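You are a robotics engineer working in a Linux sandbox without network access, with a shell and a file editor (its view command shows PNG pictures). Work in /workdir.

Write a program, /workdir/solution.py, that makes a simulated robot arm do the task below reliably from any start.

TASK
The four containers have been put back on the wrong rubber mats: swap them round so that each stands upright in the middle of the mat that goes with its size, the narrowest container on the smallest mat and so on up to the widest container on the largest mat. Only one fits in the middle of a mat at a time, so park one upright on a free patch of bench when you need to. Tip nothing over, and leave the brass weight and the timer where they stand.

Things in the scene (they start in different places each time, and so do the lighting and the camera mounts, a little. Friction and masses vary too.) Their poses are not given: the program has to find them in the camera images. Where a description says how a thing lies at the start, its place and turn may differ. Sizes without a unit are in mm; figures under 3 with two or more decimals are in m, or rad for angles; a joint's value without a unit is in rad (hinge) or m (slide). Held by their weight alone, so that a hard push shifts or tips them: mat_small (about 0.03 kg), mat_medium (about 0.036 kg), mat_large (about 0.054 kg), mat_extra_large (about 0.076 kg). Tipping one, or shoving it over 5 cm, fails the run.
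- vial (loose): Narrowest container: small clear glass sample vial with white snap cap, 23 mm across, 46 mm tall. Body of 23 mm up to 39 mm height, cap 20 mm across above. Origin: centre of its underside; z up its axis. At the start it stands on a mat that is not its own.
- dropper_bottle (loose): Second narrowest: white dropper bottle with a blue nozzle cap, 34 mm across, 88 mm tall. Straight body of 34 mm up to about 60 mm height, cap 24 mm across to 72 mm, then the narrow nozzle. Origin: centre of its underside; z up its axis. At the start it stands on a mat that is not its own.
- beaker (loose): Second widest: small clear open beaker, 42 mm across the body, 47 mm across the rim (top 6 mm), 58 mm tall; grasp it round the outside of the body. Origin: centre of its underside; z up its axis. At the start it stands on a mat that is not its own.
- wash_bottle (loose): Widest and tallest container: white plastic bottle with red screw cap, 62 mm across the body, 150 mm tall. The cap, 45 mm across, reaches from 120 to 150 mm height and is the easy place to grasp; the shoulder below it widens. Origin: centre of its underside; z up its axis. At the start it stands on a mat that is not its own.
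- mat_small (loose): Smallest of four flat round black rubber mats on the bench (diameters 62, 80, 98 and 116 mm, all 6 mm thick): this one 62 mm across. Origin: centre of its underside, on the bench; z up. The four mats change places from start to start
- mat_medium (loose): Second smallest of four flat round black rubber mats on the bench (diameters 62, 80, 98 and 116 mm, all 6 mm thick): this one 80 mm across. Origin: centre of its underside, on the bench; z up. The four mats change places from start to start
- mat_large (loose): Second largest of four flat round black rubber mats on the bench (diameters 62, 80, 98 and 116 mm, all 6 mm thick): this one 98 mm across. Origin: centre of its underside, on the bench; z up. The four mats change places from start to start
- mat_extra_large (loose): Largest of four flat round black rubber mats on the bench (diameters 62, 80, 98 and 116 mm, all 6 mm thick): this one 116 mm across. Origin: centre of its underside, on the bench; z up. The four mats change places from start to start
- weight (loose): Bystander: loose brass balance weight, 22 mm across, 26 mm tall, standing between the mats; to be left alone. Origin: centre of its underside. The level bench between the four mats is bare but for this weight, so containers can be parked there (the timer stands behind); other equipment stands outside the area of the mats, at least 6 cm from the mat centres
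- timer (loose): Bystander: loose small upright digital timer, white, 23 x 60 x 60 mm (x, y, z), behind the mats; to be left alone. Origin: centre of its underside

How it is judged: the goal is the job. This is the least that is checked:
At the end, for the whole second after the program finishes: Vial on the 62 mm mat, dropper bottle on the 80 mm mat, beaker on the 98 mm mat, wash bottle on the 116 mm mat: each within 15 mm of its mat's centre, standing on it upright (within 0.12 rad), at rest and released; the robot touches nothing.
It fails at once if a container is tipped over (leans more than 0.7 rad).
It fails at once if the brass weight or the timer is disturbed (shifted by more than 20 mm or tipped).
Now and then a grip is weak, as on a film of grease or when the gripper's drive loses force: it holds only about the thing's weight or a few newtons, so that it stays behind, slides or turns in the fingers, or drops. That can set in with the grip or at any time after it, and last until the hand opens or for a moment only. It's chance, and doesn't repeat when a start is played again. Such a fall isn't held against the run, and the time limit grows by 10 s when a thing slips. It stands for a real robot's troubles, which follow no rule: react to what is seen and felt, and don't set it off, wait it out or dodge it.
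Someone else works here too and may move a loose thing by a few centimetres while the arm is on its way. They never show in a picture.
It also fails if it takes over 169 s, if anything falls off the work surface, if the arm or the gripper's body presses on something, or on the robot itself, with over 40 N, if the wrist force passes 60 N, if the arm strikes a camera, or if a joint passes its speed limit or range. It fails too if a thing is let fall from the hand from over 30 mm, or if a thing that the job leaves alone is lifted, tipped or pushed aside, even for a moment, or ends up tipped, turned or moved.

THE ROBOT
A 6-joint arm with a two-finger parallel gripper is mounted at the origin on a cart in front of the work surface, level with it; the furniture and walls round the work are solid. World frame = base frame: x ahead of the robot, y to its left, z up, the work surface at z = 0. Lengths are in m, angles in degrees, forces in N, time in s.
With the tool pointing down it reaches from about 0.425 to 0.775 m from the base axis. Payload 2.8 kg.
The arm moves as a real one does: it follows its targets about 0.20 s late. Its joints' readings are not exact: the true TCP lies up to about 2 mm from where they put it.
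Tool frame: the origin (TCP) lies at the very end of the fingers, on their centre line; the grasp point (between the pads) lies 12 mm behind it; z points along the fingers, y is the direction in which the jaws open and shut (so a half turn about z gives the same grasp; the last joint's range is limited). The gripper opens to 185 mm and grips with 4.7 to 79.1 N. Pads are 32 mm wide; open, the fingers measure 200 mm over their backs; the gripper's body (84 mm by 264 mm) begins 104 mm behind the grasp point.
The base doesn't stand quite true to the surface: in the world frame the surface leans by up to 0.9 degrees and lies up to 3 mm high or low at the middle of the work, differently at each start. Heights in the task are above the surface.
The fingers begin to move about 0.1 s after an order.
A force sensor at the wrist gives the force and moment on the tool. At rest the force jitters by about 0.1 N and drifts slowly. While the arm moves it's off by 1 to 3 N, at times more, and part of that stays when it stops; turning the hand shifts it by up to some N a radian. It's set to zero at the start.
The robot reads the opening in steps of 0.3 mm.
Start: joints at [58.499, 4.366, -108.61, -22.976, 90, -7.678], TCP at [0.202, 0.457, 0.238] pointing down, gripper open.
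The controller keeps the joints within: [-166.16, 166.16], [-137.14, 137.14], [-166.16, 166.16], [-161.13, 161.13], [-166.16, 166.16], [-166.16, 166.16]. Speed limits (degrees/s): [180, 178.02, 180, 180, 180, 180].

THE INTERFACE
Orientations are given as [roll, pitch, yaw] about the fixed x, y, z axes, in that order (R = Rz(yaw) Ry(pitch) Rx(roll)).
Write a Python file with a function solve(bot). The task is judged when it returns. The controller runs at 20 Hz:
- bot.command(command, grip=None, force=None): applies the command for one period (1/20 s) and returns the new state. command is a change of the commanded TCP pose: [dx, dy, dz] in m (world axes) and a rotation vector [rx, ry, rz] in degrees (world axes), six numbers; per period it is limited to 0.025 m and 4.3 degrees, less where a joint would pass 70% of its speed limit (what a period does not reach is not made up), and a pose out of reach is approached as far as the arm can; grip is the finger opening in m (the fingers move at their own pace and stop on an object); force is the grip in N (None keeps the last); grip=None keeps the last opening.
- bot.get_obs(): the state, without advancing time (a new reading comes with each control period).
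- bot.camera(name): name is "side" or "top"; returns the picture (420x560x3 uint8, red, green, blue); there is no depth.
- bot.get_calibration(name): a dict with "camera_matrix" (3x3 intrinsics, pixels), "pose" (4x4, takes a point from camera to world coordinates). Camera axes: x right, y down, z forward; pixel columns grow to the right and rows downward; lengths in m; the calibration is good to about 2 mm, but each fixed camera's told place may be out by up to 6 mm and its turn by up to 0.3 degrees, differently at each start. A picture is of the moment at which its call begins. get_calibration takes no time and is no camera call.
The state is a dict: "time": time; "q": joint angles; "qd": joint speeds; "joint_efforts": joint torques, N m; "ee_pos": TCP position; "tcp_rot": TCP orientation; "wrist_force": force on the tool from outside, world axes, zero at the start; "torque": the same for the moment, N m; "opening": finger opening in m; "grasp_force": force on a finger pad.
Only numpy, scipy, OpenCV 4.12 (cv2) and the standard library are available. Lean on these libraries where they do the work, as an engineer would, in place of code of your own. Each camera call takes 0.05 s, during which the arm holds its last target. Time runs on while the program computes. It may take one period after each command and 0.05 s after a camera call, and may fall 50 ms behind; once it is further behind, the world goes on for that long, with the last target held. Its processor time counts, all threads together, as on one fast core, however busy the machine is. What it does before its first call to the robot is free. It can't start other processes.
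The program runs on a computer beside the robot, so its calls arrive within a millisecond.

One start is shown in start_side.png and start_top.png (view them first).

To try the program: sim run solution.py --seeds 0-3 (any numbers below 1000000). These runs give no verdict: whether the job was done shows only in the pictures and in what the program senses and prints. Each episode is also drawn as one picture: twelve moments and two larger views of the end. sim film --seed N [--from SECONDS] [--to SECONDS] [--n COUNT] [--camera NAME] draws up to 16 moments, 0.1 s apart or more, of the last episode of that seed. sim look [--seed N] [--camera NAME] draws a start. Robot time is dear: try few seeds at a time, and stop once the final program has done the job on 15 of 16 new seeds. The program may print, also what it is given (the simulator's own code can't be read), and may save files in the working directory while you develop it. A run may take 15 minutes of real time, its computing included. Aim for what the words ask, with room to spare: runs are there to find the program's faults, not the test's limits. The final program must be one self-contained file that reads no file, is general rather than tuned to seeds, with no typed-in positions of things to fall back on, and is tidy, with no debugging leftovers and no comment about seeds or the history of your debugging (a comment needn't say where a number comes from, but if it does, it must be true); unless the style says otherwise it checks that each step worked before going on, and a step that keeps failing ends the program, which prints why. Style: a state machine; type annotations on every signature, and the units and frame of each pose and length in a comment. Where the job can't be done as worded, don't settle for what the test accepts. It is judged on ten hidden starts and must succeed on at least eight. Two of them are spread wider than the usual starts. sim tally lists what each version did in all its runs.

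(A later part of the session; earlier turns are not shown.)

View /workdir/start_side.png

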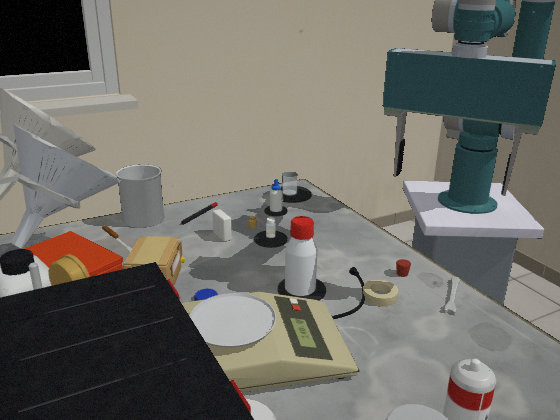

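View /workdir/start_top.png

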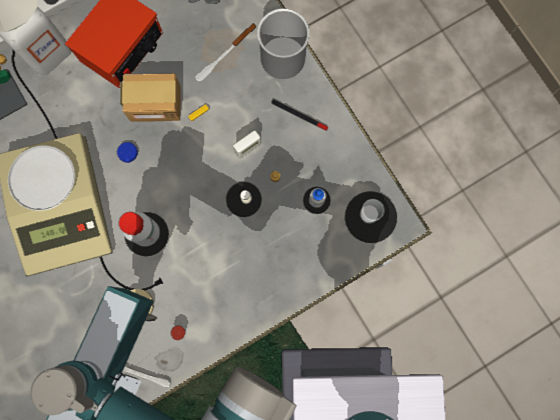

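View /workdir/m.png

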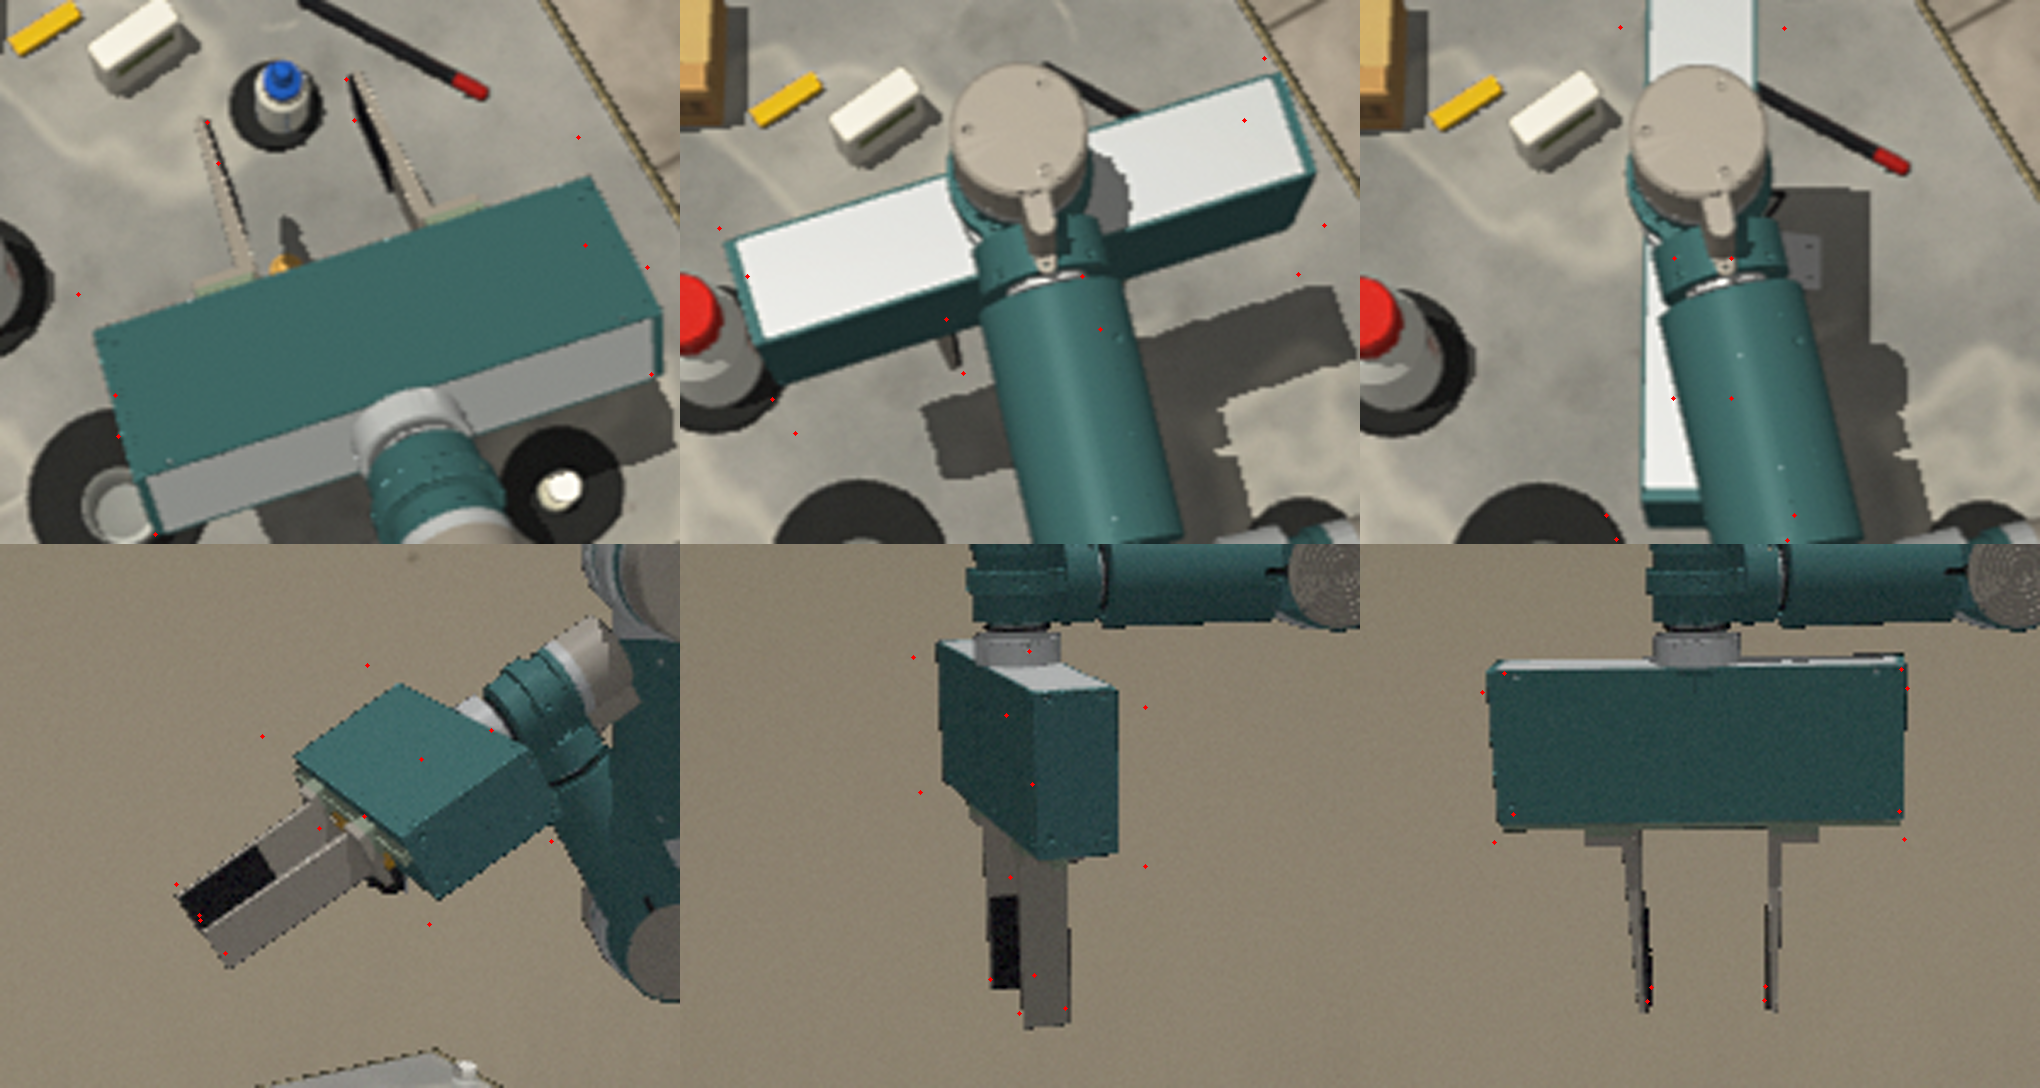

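```bash
cd /workdir; cat > ex2.py <<'E'
import numpy as np, cv2, pickle, os, time
from scipy.spatial.transform import Rotation as R
def solve(bot):
    o=bot.get_obs(); P=[o['ee_pos'].copy(),R.from_euler('xyz',o['tcp_rot'],degrees=True)]
    shots=[]
    def go(p,r,T,grip=None):
        n=int(T*20); p0,r0=P; rv=(r*r0.inv()).as_rotvec(degrees=True); s0=0
        for i in range(1,n+1):
            t=i/n; s=t*t*(3-2*t)
            o=bot.command(np.r_[(np.array(p)-p0)*(s-s0),rv*(s-s0)],grip); s0=s
        P[:]=np.array(p,float),r
        for i in range(10): bot.command(np.zeros(6))
        shot()
    def shot():
        o=bot.get_obs(); shots.append((o,bot.camera('top'),bot.camera('side'))); print(o['ee_pos'].round(4),P[0].round(3),o['q'].round(1))
    def rot(yaw): return R.from_euler('xyz',[180,0,yaw],degrees=True)
    shot()
    go([0.52,0.36,0.2],rot(35),1.5,0.08)
    go([0.68,0.15,0.2],rot(-30),1.6)
    go([0.48,0.0,0.2],rot(-100),1.6)
    go([0.45,0.2,0.3],rot(0),2)
    go([0.60,0.1,0.2],rot(80),1.8)
    go([0.50,0.25,0.2],rot(160),1.8)
    pickle.dump((shots,bot.get_calibration('top'),bot.get_calibration('side')),open(f'/workdir/data/ex2_{time.time_ns()}.pkl','wb'))
E
sim run ex2.py --seeds 1-5 | head -24
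cat > t2.py <<'E'
import pickle,cv2,numpy as np, glob
from scipy.spatial.transform import Rotation as R
from scipy.optimize import least_squares
from scipy.spatial import ConvexHull
from scipy.ndimage import map_coordinates
def proj(cal,P,c=np.zeros(6)):
    T=cal['pose'];K=cal['camera_matrix'];Rm=R.from_rotvec(c[3:]).as_matrix()@T[:3,:3];q=(P-T[:3,3]-c[:3])@Rm; u=q@K.T; return u[...,:2]/u[...,2:]
S=np.array([(x,y,z) for x in(0,1) for y in(0,1) for z in(0,1)],float)
def box(b,s): return np.array(b[:3])+s*(np.array(b[3:])-b[:3])
b=np.array([-.028,-.13,-.215,.028,.13,-.12])
D=[pickle.load(open(f,'rb')) for f in sorted(glob.glob('data/ex2_*'))]
C=np.zeros((len(D),2,6))
for it in range(4):
    M=[]
    for di,(shots,ct,cs) in enumerate(D):
        for k,cal in enumerate((ct,cs)):
            for s in shots[1:]:
                o=s[0];r=R.from_euler('xyz',o['tcp_rot'],degrees=True);im=s[k+1].astype(np.float32);t=(im[...,1]+im[...,2])/2-im[...,0]
                W=lambda ss:r.apply(box(b,ss))+o['ee_pos']
                u=proj(cal,W(S),C[di,k]);h=ConvexHull(u).vertices;ss=[];nn=[]
                for i,j in zip(h,np.roll(h,-1)):
                    d=u[j]-u[i];L=np.linalg.norm(d)
                    for f in np.arange(3,L-3,2)/L: ss.append(S[i]+f*(S[j]-S[i]));nn.append([d[1]/L,-d[0]/L])
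                ss=np.array(ss);nn=np.array(nn);p=proj(cal,W(ss),C[di,k])
                w=[7,4,2,2][it];off=np.arange(-w,w+.01,.1)
                f=lambda a:map_coordinates(t,(p[:,None]+nn[:,None]*(off+a)[:,None])[...,::-1].transpose(2,0,1),order=1)
                g=f(-.75)-f(.75);a=g.argmax(1);ok=(g.max(1)>12)&(a>0)&(a<len(off)-1)
                M.append((di,k,cal,r,o['ee_pos'],ss[ok],nn[ok],(p+nn*off[a,None])[ok]))
    def res(x,sep=False):
        c=x[6:].reshape(-1,2,6);out=[((proj(cal,r.apply(box(x[:6],ss))+e,c[di,k])-q)*nn).sum(1) for di,k,cal,r,e,ss,nn,q in M]
        if sep: return out
        out=np.concatenate(out); out=np.sign(out)*np.sqrt(np.log1p((out/.5)**2))*.3
        return np.r_[out,(c/np.r_[[.0035]*3,[.003]*3]).ravel()]
    x=least_squares(res,np.r_[b,C.ravel()],x_scale=.001).x;b=x[:6];C=x[6:].reshape(-1,2,6)
    print((b*1000).round(1))
np.set_printoptions(suppress=True,linewidth=200)
print((C*1000).round(1))
out=res(x,True)
for m,r in zip(M,out):
    if m[0]<2:
        ok=abs(r)<1.5; sh=np.linalg.lstsq(m[6][ok],r[ok],rcond=None)[0]; print(m[0],m[1],len(r),ok.mean().round(2),r[ok].std().round(2),r[ok].mean().round(2),sh.round(2))
for di in range(len(D)):
    for k in (0,1):
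        P=np.array([.55,.2,.03]);print(di,k,(proj(D[di][k+1],P,C[di,k])-proj(D[di][k+1],P)).round(1),end='  ')
    print()
E
python3 t2.py
```

```text
seed 1: ran (15.3 s)
  peaks (forces smoothed over 0.04 s; joint_speed as a share of its limit): {'wrist_N': 1.14, 'joint_speed': 0.42}
  printed:
    [0.2017 0.457  0.2377] [0.202 0.457 0.238] [  58.5    4.4 -108.7  -22.9   90.    -7.7]
    [0.5199 0.3609 0.2013] [0.52 0.36 0.2 ] [ 28.7  26.3 -87.  -23.4  90.   -6.4]
    [0.68   0.1509 0.2009] [0.68 0.15 0.2 ] [  7.   36.1 -70.2 -16.3  89.9  37. ]
    [0.4804 0.0006 0.2006] [0.48 0.   0.2 ] [  -7.9    4.4 -117.4  -31.7   89.9   92.1]
    [0.4503 0.1997 0.3007] [0.45 0.2  0.3 ] [ 16.2   0.3 -99.6 -10.   89.9  16.3]
    [0.5999 0.1009 0.2009] [0.6 0.1 0.2] [  3.2  22.8 -92.4 -25.3  90.1 -76.8]
    [0.5006 0.2502 0.2008] [0.5  0.25 0.2 ] [  19.6   15.9 -102.7  -28.5   90.1 -140.3]
seed 2: ran (15.3 s)
  peaks (forces smoothed over 0.04 s; joint_speed as a share of its limit): {'wrist_N': 1.16, 'joint_speed': 0.42}
  printed:
    [0.2017 0.457  0.2377] [0.202 0.457 0.238] [  58.5    4.4 -108.7  -22.9   90.    -7.7]
    [0.5198 0.3608 0.2012] [0.52 0.36 0.2 ] [ 28.7  26.3 -87.  -23.4  90.   -6.4]
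    [0.68   0.151  0.2009] [0.68 0.15 0.2 ] [  7.   36.1 -70.2 -16.3  89.9  37. ]
    [0.4804 0.0006 0.2006] [0.48 0.   0.2 ] [  -7.9    4.4 -117.4  -31.7   89.9   92.1]
    [0.4503 0.1997 0.3007] [0.45 0.2  0.3 ] [ 16.2   0.3 -99.6 -10.   89.9  16.3]
    [0.5999 0.1009 0.2009] [0.6 0.1 0.2] [  3.2  22.8 -92.4 -25.3  90.1 -76.8]
    [0.5006 0.2503 0.2008] [0.5  0.25 0.2 ] [  19.7   15.9 -102.7  -28.5   90.1 -140.3]
seed 3: ran (15.3 s)
  peaks (forces smoothed over 0.04 s; joint_speed as a share of its limit): {'wrist_N': 1.12, 'joint_speed': 0.42}
  printed:
    [0.2017 0.457  0.2377] [0.202 0.457 0.238] [  58.5    4.4 -108.7  -22.9   90.    -7.7]
[ -25.2 -131.6 -228.6   25.2  131.3 -131.7]
[ -25.2 -131.7 -229.4   25.2  131.3 -132.1]
[ -25.1 -131.7 -229.4   25.1  131.3 -131.8]
[ -25.1 -131.7 -229.4   25.1  131.3 -131.8]
[[[-1.3  1.9 -3.5  1.  -1.  -1.2]
  [ 0.6 -3.6 -1.4  4.2  0.8  1.1]]

 [[ 1.6 -3.3  0.2 -3.4 -2.4  0.5]
  [-0.3  0.   0.3  1.  -0.4  1.3]]

 [[-2.6 -0.3 -4.5 -1.6  1.2  1.5]
  [-2.  -2.7  3.5 -2.9  2.  -2.2]]

 [[ 2.1 -1.7  3.3 -1.1 -2.7  4.7]
  [-1.   1.6  2.  -2.5 -1.5 -1.7]]]
0 0 153 1.0 0.23 -0.01 [ 0.05 -0.14]
0 0 149 0.99 0.23 0.11 [0.03 0.05]
0 0 93 1.0 0.42 0.18 [-0.18 -0.27]
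0 0 178 0.99 0.25 -0.15 [-0.09 -0.  ]
0 0 102 0.99 0.41 -0.24 [ 0.38 -0.08]
0 0 142 0.99 0.22 -0.07 [-0.02  0.08]
0 1 120 1.0 0.3 -0.05 [-0.01 -0.1 ]
0 1 103 1.0 0.34 0.04 [0.1  0.03]
0 1 109 0.99 0.29 0.02 [-0.17  0.07]
0 1 50 1.0 0.36 -0.09 [-0.16 -0.09]
0 1 119 0.97 0.54 -0.17 [ 0.16 -0.19]
0 1 92 1.0 0.3 -0.08 [ 0.01 -0.02]
1 0 158 1.0 0.22 -0.02 [ 0.08 -0.06]
1 0 149 1.0 0.21 0.06 [0.11 0.01]
1 0 116 1.0 0.27 0.19 [-0.04 -0.22]
1 0 187 0.99 0.27 -0.08 [-0.14 -0.04]
1 0 119 0.97 0.32 0.05 [ 0.06 -0.1 ]
1 0 150 0.99 0.22 -0.05 [0.03 0.11]
1 1 121 0.99 0.28 0.03 [ 0.06 -0.01]
1 1 99 0.97 0.29 0.03 [-0.04  0.11]
1 1 112 1.0 0.3 0.05 [0.04 0.03]
1 1 55 1.0 0.32 0.09 [-0.09 -0.12]
1 1 120 0.98 0.49 -0.11 [ 0.04 -0.23]
1 1 89 1.0 0.28 -0.06 [-0.02  0.03]
0 0 [ 1.3 -0.3]  0 1 [ 0.6 -2.1]  
1 0 [-3.5  2.3]  1 1 [ 0.6 -0.4]  
2 0 [-1.  -2.3]  2 1 [-2.3  3.3]  
3 0 [-0.8  2.9]  3 1 [-0.9  1.8]
```

```bash
cd /workdir; cat > vis.py <<'E'
from __future__ import annotations
from dataclasses import dataclass, field
import cv2, numpy as np
from scipy.spatial.transform import Rotation
Array=np.ndarray
def rings(*profile):
    a=np.linspace(0,2*np.pi,32,endpoint=False)
    return np.vstack([np.c_[r*np.cos(a),r*np.sin(a),np.full(a.size,z)] for r,z in profile])
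def box(hx,hy,z0,z1): return np.array([(x,y,z) for x in(-hx,hx) for y in(-hy,hy) for z in(z0,z1)])
class Camera:
    def __init__(s,cal):
        s.K=cal['camera_matrix'];T=cal['pose'];s.P=s.K@np.c_[T[:3,:3].T,-T[:3,:3].T@T[:3,3]]
    def project(s,p):
        h=p@s.P[:,:3].T+s.P[:,3];return h[...,:2]/h[...,2:]
    def outline(s,v,count):
        px=s.project(v);a=cv2.convexHull(px.astype(np.float32),returnPoints=False).ravel();b=np.roll(a,-1)
        d=px[b]-px[a];L=np.linalg.norm(d,axis=1);end=np.cumsum(L)
        at=(np.arange(count)+.5)*end[-1]/count;i=np.searchsorted(end,at);f=1-(end[i]-at)/L[i]
        return v[a[i]]+f[:,None]*(v[b[i]]-v[a[i]]),np.c_[d[i,1],-d[i,0]]/L[i,None]
SOFT={'dark':.15,'red':.2,'blue':.12,'white':.08,'brass':.1,'clear':.03}
class View:
    def __init__(s,cam,im):
        s.cam=cam
        a,r=np.meshgrid(np.radians(np.arange(0,45,1)),np.arange(.45,.75,.01));u=cam.project(np.stack([r*np.cos(a),r*np.sin(a),0*r],-1)).astype(np.float32)
        s.rgb=im.astype(np.float32)/np.median(cv2.remap(im,u,None,cv2.INTER_NEAREST).reshape(-1,3),axis=0).astype(np.float32);s.f={}
    def field(s,cue):
        if cue not in s.f:
            r,g,b=cv2.split(s.rgb);grey=(r+g+b)/3
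            f={'dark':lambda:-np.log(np.minimum(grey,1)+.1),'red':lambda:np.maximum(r-2*np.maximum(g,b),0),'blue':lambda:np.maximum(b-r-.1,0),'white':lambda:np.minimum(np.minimum(r,g),b),'brass':lambda:np.maximum(np.minimum(r,g)-b-.1,0),'clear':lambda:np.log(grey+.1)}[cue]()
            gx,gy=(cv2.Scharr(f,cv2.CV_32F,*o,scale=1/32) for o in((1,0),(0,1)))
            p=gx*gx+gy*gy+SOFT[cue]**2
            s.f[cue]=cv2.merge([(gx*gx-gy*gy)/p,2*gx*gy/p]) if cue=='clear' else cv2.merge([-gx/np.sqrt(p),-gy/np.sqrt(p)])
        return s.f[cue]
    def score(s,cue,solids,bases):
        mid=bases.mean(0);o=[s.cam.outline(v+mid,36) for v in solids];pts=np.vstack([a for a,_ in o])-mid;n=np.vstack([a for _,a in o])
        if cue=='clear': n=np.c_[n[:,0]**2-n[:,1]**2,2*n[:,0]*n[:,1]]
        h=(bases@s.cam.P[:,:3].T+s.cam.P[:,3]).astype(np.float32);d=(pts@s.cam.P[:,:3].T).astype(np.float32)
        w=h[:,2:]+d[:,2];v=cv2.remap(s.field(cue),(h[:,:1]+d[:,0])/w,(h[:,1:2]+d[:,1])/w,cv2.INTER_LINEAR)
        return v.reshape(len(bases),-1)@n.ravel().astype(np.float32)/len(n)
def grid(c,half,step):
    a=np.arange(-half,half+step/2,step);return np.stack(np.meshgrid(a,a),-1).reshape(-1,2)+c
TH={f'm{d}':('dark',[rings((d/2000,0),(d/2000,.006))],0) for d in(62,80,98,116)}
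TH.update(vial=('white',[rings((.01,.039),(.01,.046)),rings((.0115,0),(.0115,.039),(.01,.046))],.006),drop=('blue',[rings((.012,.06),(.012,.072),(.003,.088))],.006),
 beaker=('clear',[rings((.0225,.058)),rings((.0205,.001))],.006),wash=('red',[rings((.0225,.12),(.0225,.15))],.006),weight=('brass',[rings((.011,0),(.011,.018),(.004,.026))],0))
E
cat > t3.py <<'E'
from vis import *
import pickle,time
ims=[]
for sd in range(20):
    d=pickle.load(open(f'data/s{sd}.pkl','rb'));cam=Camera(d['top_cal']);t=time.time();v=View(cam,d['top'])
    im=cv2.resize(d['top'][...,::-1],None,fx=2,fy=2,interpolation=cv2.INTER_CUBIC);line=f'{sd:2d} '
    g=grid([.5,.2],.4,.003);r=np.hypot(*g.T);az=np.degrees(np.arctan2(g[:,1],g[:,0]));g=g[(r>.39)&(r<.81)&(az>-15)&(az<50)]
    for k,(cue,so,z) in TH.items():
        s=v.score(cue,so,np.c_[g,np.full(len(g),z)]);c=g[s.argmax()];far=np.hypot(*(g-c).T)>.02;s2=s[far].max()
        f=grid(c,.004,.0005);s=v.score(cue,so,np.c_[f,np.full(len(f),z)]);c=f[s.argmax()]
        line+=f'{k} {s.max():.2f}/{s2:.2f} '
        for q in so: cv2.polylines(im,[((cam.project(cam.outline(q+np.r_[c,z],36)[0])*2+.5)*16).astype(np.int32)],True,(0,255,0),1,shift=4)
    print(line,round(time.time()-t,2));ims.append(im[200:660,260:860])
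cv2.imwrite('m.png',np.vstack([np.hstack(ims[i:i+4]) for i in range(0,20,4)]))
E
python3 t3.py
```

View /workdir/m.png

```text
 0 m62 0.89/0.44 m80 0.93/0.32 m98 0.75/0.38 m116 0.94/0.33 vial 0.96/0.52 drop 0.92/0.41 beaker 0.83/0.63 wash 0.45/0.13 weight 0.75/0.21  0.28
 1 m62 0.87/0.33 m80 0.94/0.32 m98 0.76/0.37 m116 0.92/0.39 vial 0.96/0.47 drop 0.93/0.43 beaker 0.81/0.62 wash 0.42/0.13 weight 0.79/0.24  0.2
 2 m62 0.85/0.40 m80 0.68/0.34 m98 0.95/0.34 m116 0.94/0.30 vial 0.96/0.52 drop 0.89/0.38 beaker 0.84/0.61 wash 0.47/0.14 weight 0.73/0.19  0.26
 3 m62 0.86/0.32 m80 0.90/0.33 m98 0.94/0.32 m116 0.93/0.27 vial 0.94/0.52 drop 0.91/0.41 beaker 0.73/0.61 wash 0.44/0.13 weight 0.73/0.20  0.26
 4 m62 0.90/0.34 m80 0.74/0.33 m98 0.93/0.33 m116 0.94/0.28 vial 0.93/0.47 drop 0.92/0.43 beaker 0.71/0.65 wash 0.46/0.13 weight 0.73/0.38  0.21
 5 m62 0.90/0.36 m80 0.94/0.33 m98 0.79/0.34 m116 0.94/0.32 vial 0.93/0.46 drop 0.93/0.44 beaker 0.71/0.62 wash 0.42/0.13 weight 0.72/0.23  0.24
 6 m62 0.87/0.39 m80 0.66/0.30 m98 0.92/0.31 m116 0.93/0.28 vial 0.93/0.45 drop 0.92/0.42 beaker 0.82/0.67 wash 0.36/0.11 weight 0.66/0.20  0.24
 7 m62 0.90/0.35 m80 0.95/0.36 m98 0.80/0.31 m116 0.95/0.32 vial 0.95/0.49 drop 0.93/0.39 beaker 0.85/0.59 wash 0.46/0.13 weight 0.75/0.22  0.19
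 8 m62 0.94/0.36 m80 0.94/0.29 m98 0.94/0.34 m116 0.92/0.27 vial 0.93/0.52 drop 0.94/0.44 beaker 0.81/0.67 wash 0.49/0.13 weight 0.75/0.22  0.2
 9 m62 0.94/0.35 m80 0.68/0.33 m98 0.94/0.39 m116 0.94/0.29 vial 0.94/0.43 drop 0.92/0.43 beaker 0.82/0.62 wash 0.45/0.13 weight 0.73/0.22  0.18
10 m62 0.86/0.41 m80 0.87/0.30 m98 0.92/0.31 m116 0.90/0.26 vial 0.95/0.52 drop 0.89/0.37 beaker 0.77/0.58 wash 0.39/0.12 weight 0.74/0.23  0.2
11 m62 0.87/0.40 m80 0.93/0.30 m98 0.75/0.33 m116 0.92/0.33 vial 0.96/0.57 drop 0.93/0.42 beaker 0.88/0.62 wash 0.42/0.13 weight 0.74/0.35  0.29
12 m62 0.93/0.41 m80 0.68/0.36 m98 0.94/0.34 m116 0.95/0.29 vial 0.94/0.47 drop 0.93/0.42 beaker 0.82/0.79 wash 0.43/0.12 weight 0.76/0.23  0.21
13 m62 0.85/0.34 m80 0.92/0.29 m98 0.82/0.30 m116 0.92/0.28 vial 0.95/0.54 drop 0.91/0.37 beaker 0.81/0.60 wash 0.39/0.10 weight 0.72/0.20  0.22
14 m62 0.88/0.39 m80 0.62/0.35 m98 0.94/0.32 m116 0.94/0.28 vial 0.96/0.55 drop 0.90/0.41 beaker 0.85/0.60 wash 0.48/0.13 weight 0.74/0.23  0.18
15 m62 0.86/0.34 m80 0.91/0.31 m98 0.92/0.30 m116 0.92/0.26 vial 0.89/0.41 drop 0.88/0.41 beaker 0.75/0.58 wash 0.36/0.09 weight 0.66/0.18  0.21
16 m62 0.93/0.44 m80 0.69/0.38 m98 0.95/0.38 m116 0.95/0.29 vial 0.94/0.41 drop 0.93/0.43 beaker 0.81/0.62 wash 0.47/0.13 weight 0.74/0.28  0.2
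17 m62 0.88/0.36 m80 0.75/0.32 m98 0.91/0.31 m116 0.90/0.24 vial 0.93/0.45 drop 0.88/0.41 beaker 0.81/0.58 wash 0.39/0.10 weight 0.63/0.23  0.2
18 m62 0.90/0.46 m80 0.66/0.32 m98 0.94/0.33 m116 0.93/0.28 vial 0.97/0.52 drop 0.92/0.41 beaker 0.82/0.61 wash 0.44/0.14 weight 0.74/0.22  0.17
19 m62 0.88/0.30 m80 0.92/0.31 m98 0.76/0.32 m116 0.93/0.30 vial 0.96/0.45 drop 0.92/0.35 beaker 0.74/0.59 wash 0.33/0.13 weight 0.70/0.19  0.3
```

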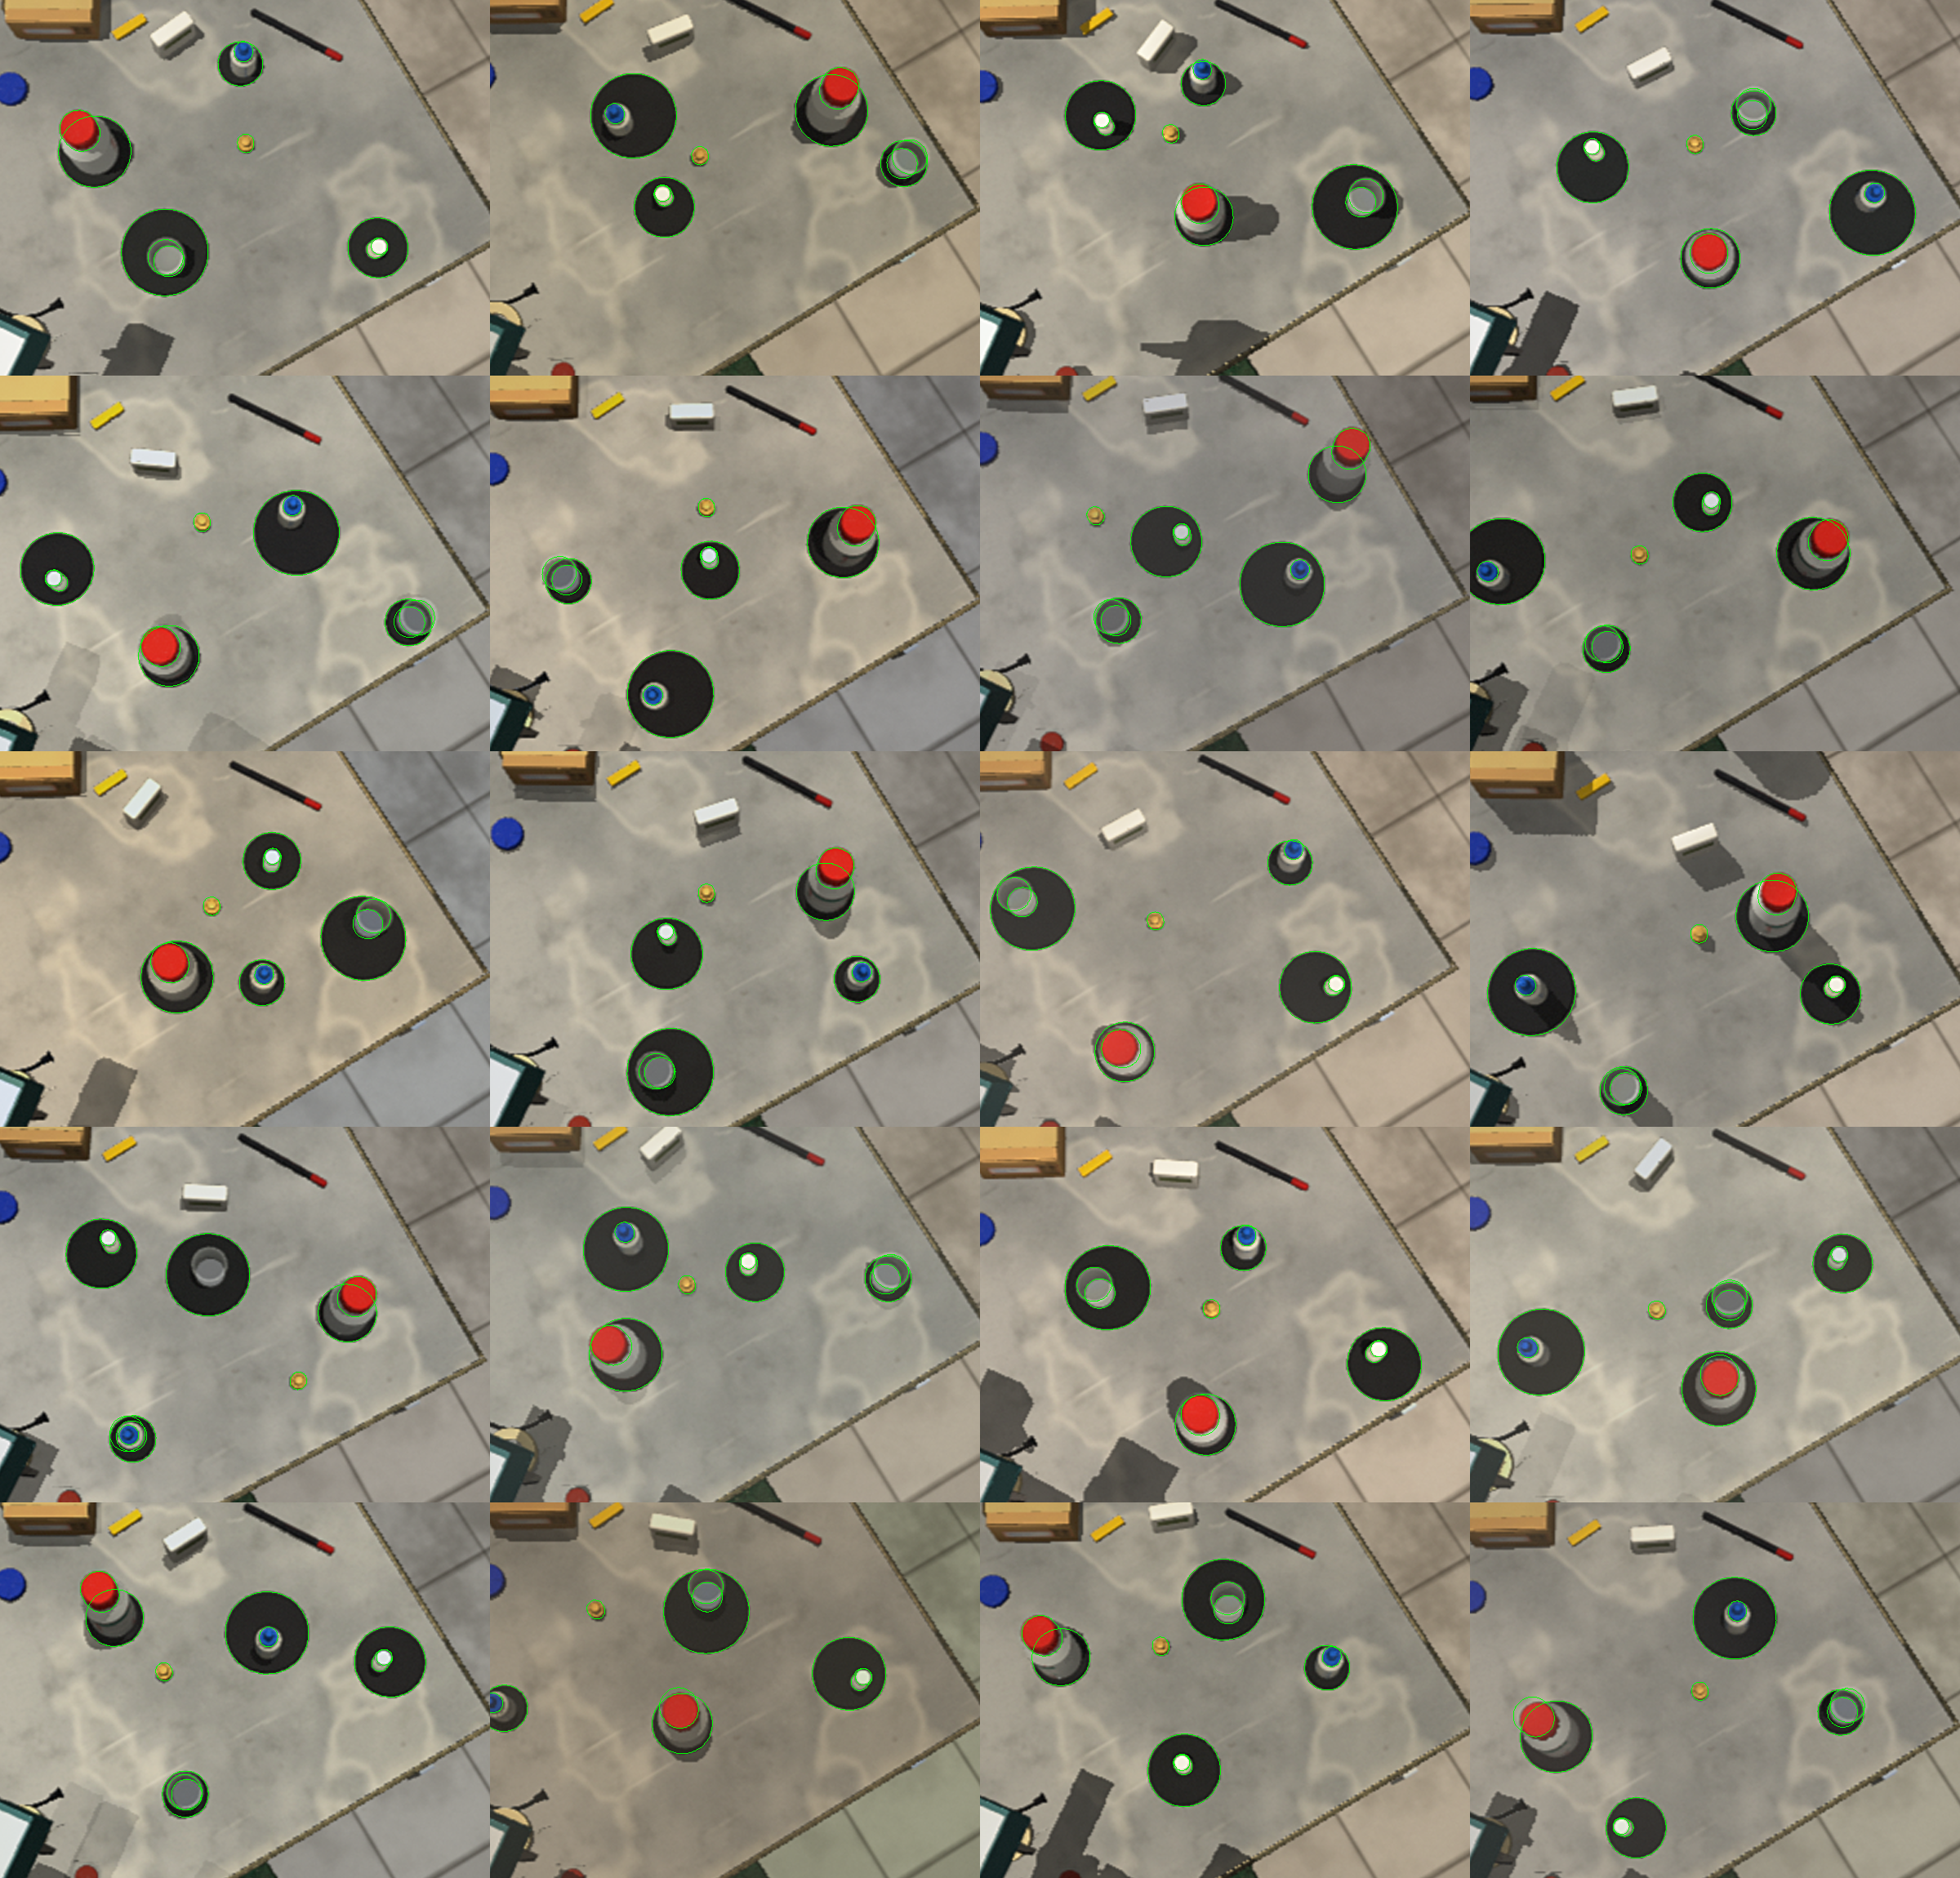

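```bash
cd /workdir; cat > t4.py <<'E'
exec(open('t2.py').read().split("np.set_printoptions")[0])
from vis import *
TH['wash']=('red',[rings((.021,.125),(.021,.15))],.006)
def cc(cal,c):
    T=cal['pose'].copy();T[:3,:3]=R.from_rotvec(c[3:]).as_matrix()@T[:3,:3];T[:3,3]+=c[:3];return Camera(dict(camera_matrix=cal['camera_matrix'],pose=T))
rows=[]
for di,(shots,ct,cs) in enumerate(D):
    vt=View(cc(ct,C[di,0]),shots[0][1]);vs=View(cc(cs,C[di,1]),shots[0][2]);row=[]
    g=grid([.5,.2],.4,.003);r=np.hypot(*g.T);az=np.degrees(np.arctan2(g[:,1],g[:,0]));g=g[(r>.39)&(r<.81)&(az>-15)&(az<50)]
    for k,(cue,so,z) in TH.items():
        s=vt.score(cue,so,np.c_[g,np.full(len(g),z)]);c=g[s.argmax()]
        f=grid(c,.004,.0005);s=vt.score(cue,so,np.c_[f,np.full(len(f),z)]);c=np.r_[f[s.argmax()],z]
        eye=ct['pose'][:3,3];dz=np.arange(-.012,.0121,.0005);B=c+(eye-c)/(eye-c)[2]*dz[:,None];ss=vs.score(cue,so,B)
        print(di,k,c.round(3),round(s.max(),2),'side',round(ss.max(),2),round(dz[ss.argmax()]*1000,1))
        if k=='wash':
            res=[(vt.score(cue,[rings((r,z0),(r,.15))],np.c_[f,np.full(len(f),z)]).max(),vs.score(cue,[rings((r,z0),(r,.15))],np.vstack([B+[dx,0,0] for dx in(-.001,0,.001)])).max(),r,z0) for r in(.019,.02,.021,.022,.0225) for z0 in(.12,.124,.128,.132)]
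            print(np.round(sorted(res,key=lambda a:-a[0]-a[1])[:3],3).tolist())
        if k[0]!='m':
            c=B[ss.argmax()];u=vs.cam.project(c+[0,0,.1 if k=='wash' else .03]).astype(int)-30
            im=cv2.resize(shots[0][2][u[1]:u[1]+60,u[0]:u[0]+60,::-1],None,fx=6,fy=6,interpolation=cv2.INTER_CUBIC)
            for q in so:
                for p in vs.cam.project(vs.cam.outline(q+c,24)[0]): cv2.circle(im,tuple(((p-u+.5)*6-.5).astype(int)),1,(0,255,0),-1)
            row.append(im)
    rows.append(np.hstack(row))
cv2.imwrite('m.png',np.vstack(rows))
E
python3 t4.py
```

View /workdir/m.png

```text
[ -25.7 -131.6 -226.7   25.5  131.5 -134.4]
[ -25.2 -131.6 -229.3   25.2  131.3 -132.2]
[ -25.2 -131.6 -229.3   25.1  131.3 -131.8]
[ -25.2 -131.6 -229.3   25.1  131.3 -131.8]
0 m62 [0.603 0.136 0.   ] 0.86 side 0.69 -2.5
0 m80 [0.405 0.198 0.   ] 0.89 side 0.63 -6.5
0 m98 [0.531 0.356 0.   ] 0.93 side 0.86 -4.0
0 m116 [ 0.463 -0.021  0.   ] 0.92 side 0.63 -6.0
0 vial [0.55  0.352 0.006] 0.94 side 0.6 0.5
0 drop [ 0.479 -0.015  0.006] 0.91 side 0.7 -6.0
0 beaker [0.599 0.137 0.006] 0.72 side 0.5 -0.5
0 wash [0.4   0.197 0.006] 0.81 side 0.6 -8.5
[[0.89, 0.673, 0.02, 0.12], [0.891, 0.584, 0.02, 0.124], [0.788, 0.683, 0.021, 0.12]]
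0 weight [0.559 0.217 0.   ] 0.73 side 0.58 -2.5
1 m62 [ 0.52  -0.052  0.   ] 0.87 side 0.64 -1.5
1 m80 [0.467 0.27  0.   ] 0.94 side 0.84 -1.0
1 m98 [0.595 0.042 0.   ] 0.76 side 0.66 -2.5
1 m116 [0.592 0.31  0.   ] 0.93 side 0.82 -2.5
1 vial [0.479 0.269 0.006] 0.96 side 0.55 1.5
1 drop [0.58  0.328 0.006] 0.93 side 0.71 -2.5
1 beaker [ 0.519 -0.049  0.006] 0.81 side 0.66 1.5
1 wash [0.594 0.046 0.006] 0.76 side 0.69 -4.5
[[0.801, 0.722, 0.02, 0.12], [0.795, 0.722, 0.02, 0.124], [0.754, 0.73, 0.021, 0.124]]
1 weight [0.534 0.221 0.   ] 0.79 side 0.64 -0.5
2 m62 [0.647 0.212 0.   ] 0.85 side 0.71 -1.5
2 m80 [0.461 0.216 0.   ] 0.68 side 0.62 -1.5
2 m98 [0.606 0.355 0.   ] 0.94 side 0.8 -0.5
2 m116 [0.468 0.011 0.   ] 0.93 side 0.41 -5.5
2 vial [0.588 0.348 0.006] 0.95 side 0.75 1.0
2 drop [0.647 0.211 0.006] 0.88 side 0.73 -2.5
2 beaker [0.473 0.003 0.006] 0.84 side 0.07 9.5
2 wash [0.459 0.216 0.006] 0.81 side 0.71 -5.0
[[0.862, 0.785, 0.02, 0.12], [0.87, 0.715, 0.02, 0.124], [0.843, 0.737, 0.019, 0.12]]
2 weight [0.576 0.258 0.   ] 0.73 side 0.69 -1.0
3 m62 [ 0.445 -0.04   0.   ] 0.91 side 0.58 3.0
3 m80 [0.409 0.28  0.   ] 0.73 side 0.6 4.0
3 m98 [0.53  0.428 0.   ] 0.94 side 0.85 1.0
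3 m116 [0.571 0.105 0.   ] 0.95 side 0.81 2.0
3 vial [0.51  0.425 0.006] 0.93 side 0.47 4.5
3 drop [0.593 0.113 0.006] 0.93 side 0.65 1.0
3 beaker [ 0.445 -0.041  0.006] 0.71 side 0.42 7.5
3 wash [0.411 0.282 0.006] 0.84 side 0.47 2.5
[[0.87, 0.534, 0.02, 0.12], [0.867, 0.484, 0.02, 0.124], [0.841, 0.492, 0.021, 0.124]]
3 weight [0.587 0.232 0.   ] 0.74 side 0.53 2.5
4 m62 [0.491 0.412 0.   ] 0.9 side 0.81 0.5
4 m80 [0.503 0.217 0.   ] 0.94 side 0.85 -2.5
4 m98 [0.538 0.035 0.   ] 0.79 side 0.7 -4.5
4 m116 [0.336 0.273 0.   ] 0.94 side 0.81 -1.5
4 vial [0.516 0.218 0.006] 0.94 side 0.43 4.5
4 drop [0.332 0.29  0.006] 0.93 side 0.63 -0.5
4 beaker [0.492 0.413 0.006] 0.71 side 0.62 1.0
4 wash [0.534 0.031 0.006] 0.75 side 0.62 -6.5
[[0.795, 0.66, 0.02, 0.12], [0.797, 0.613, 0.02, 0.124], [0.745, 0.648, 0.021, 0.124]]
4 weight [0.59  0.221 0.   ] 0.72 side 0.52 -1.0
```

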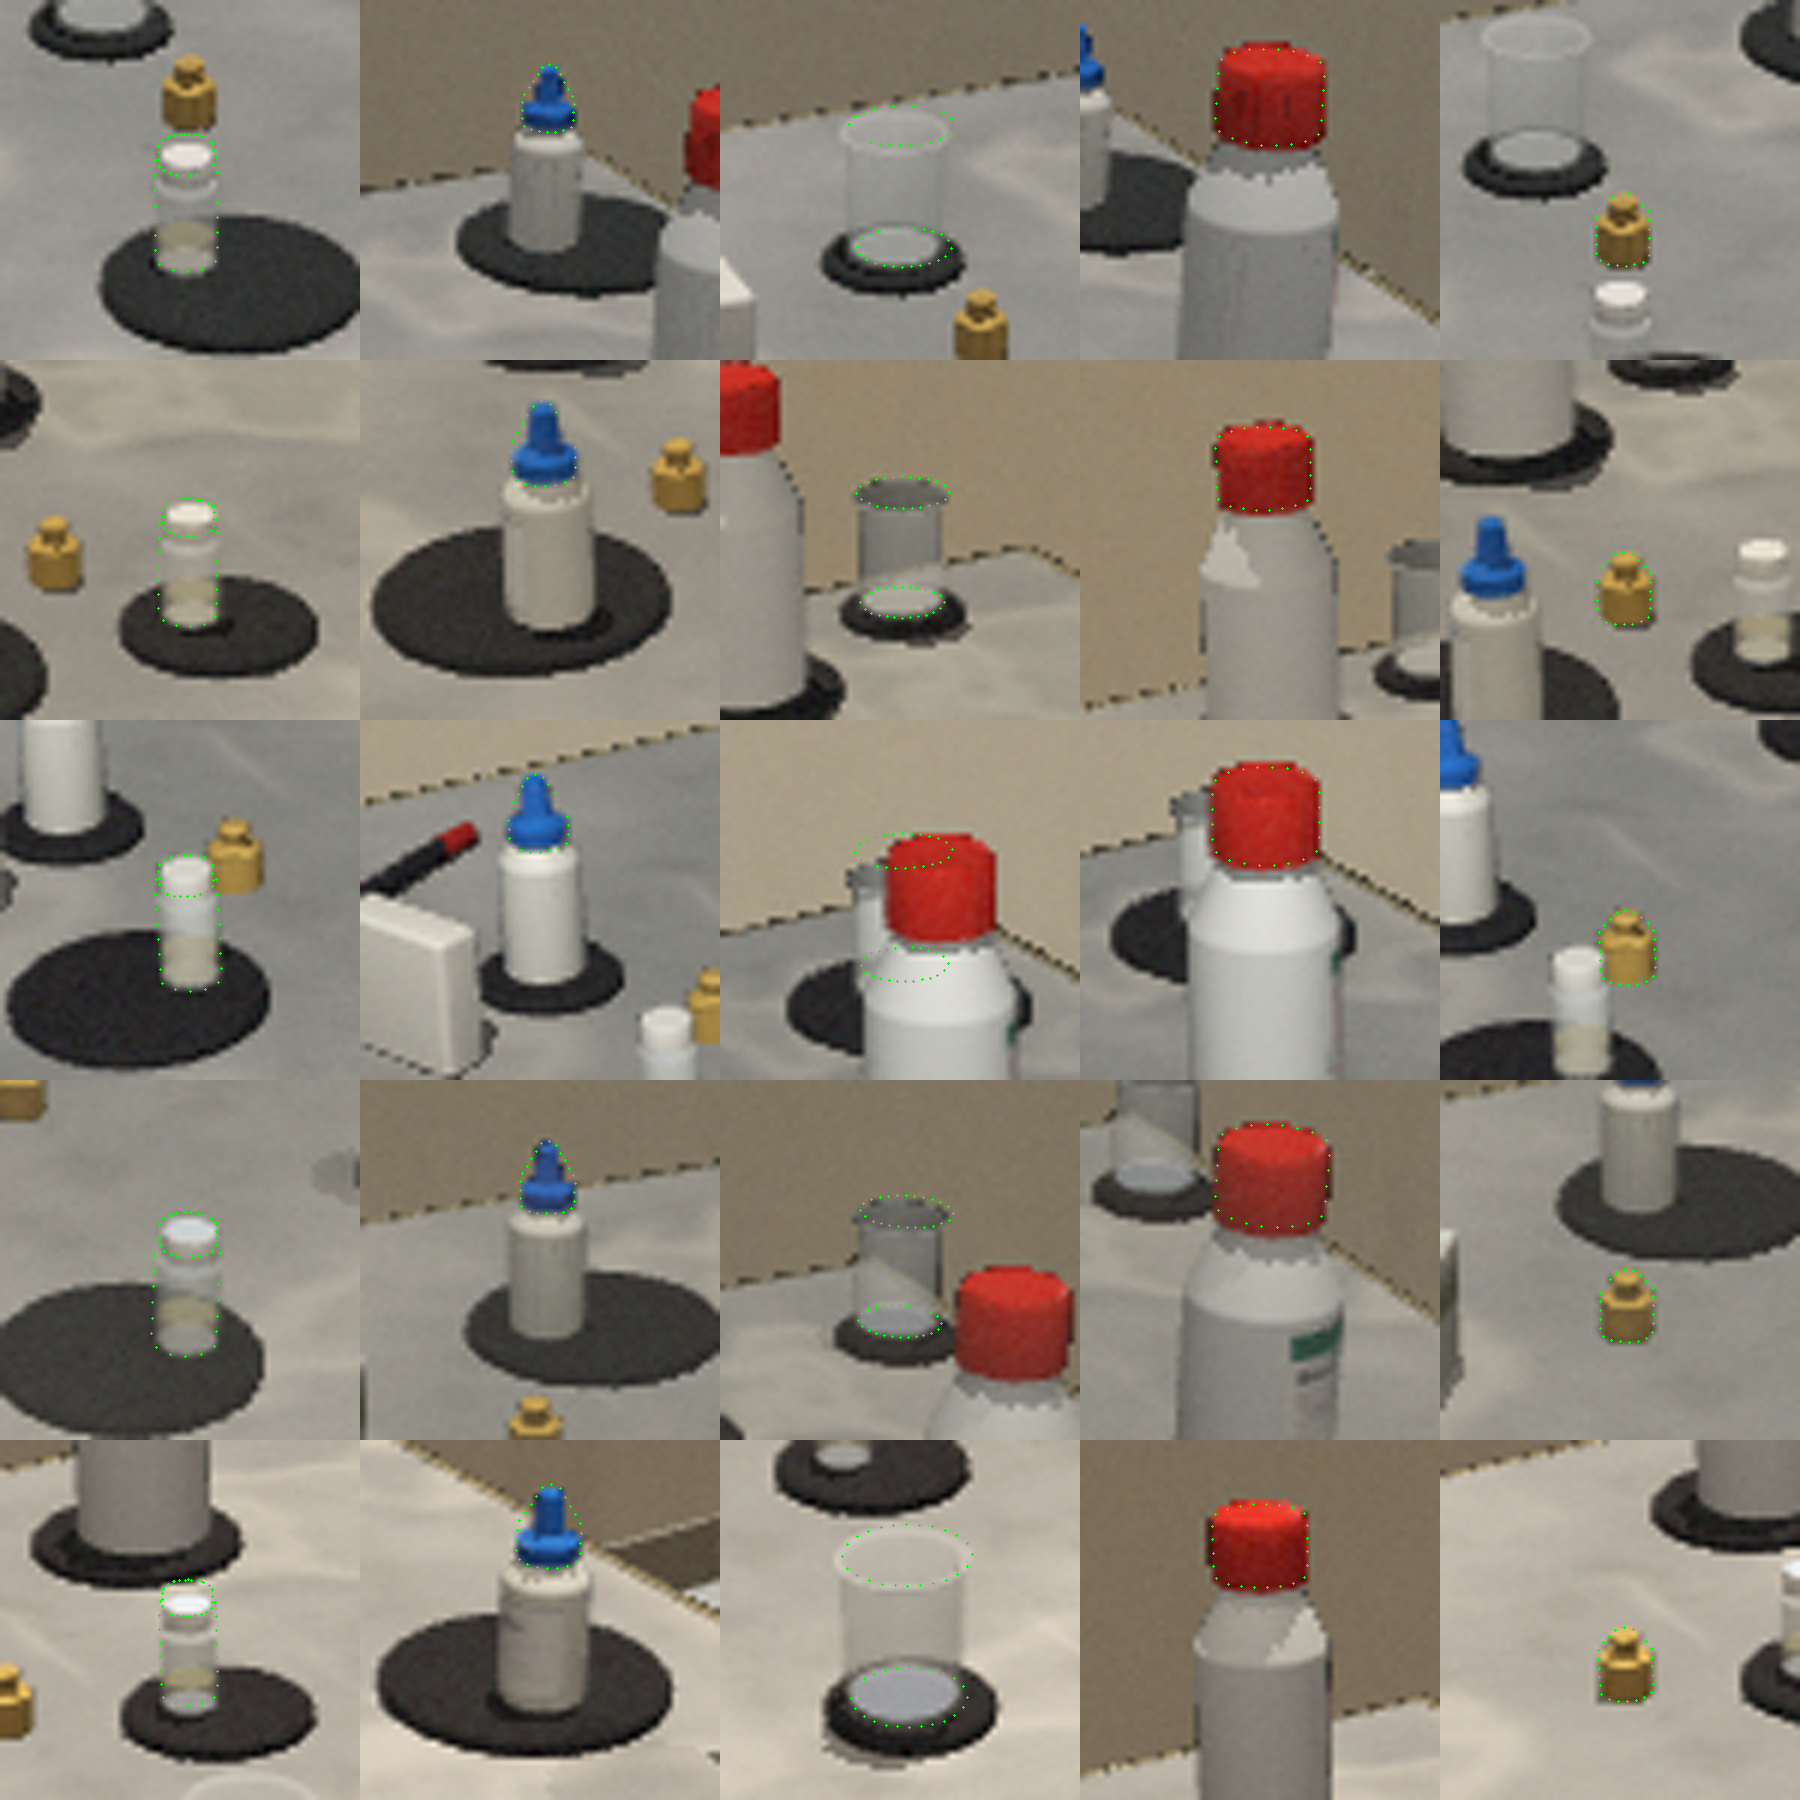

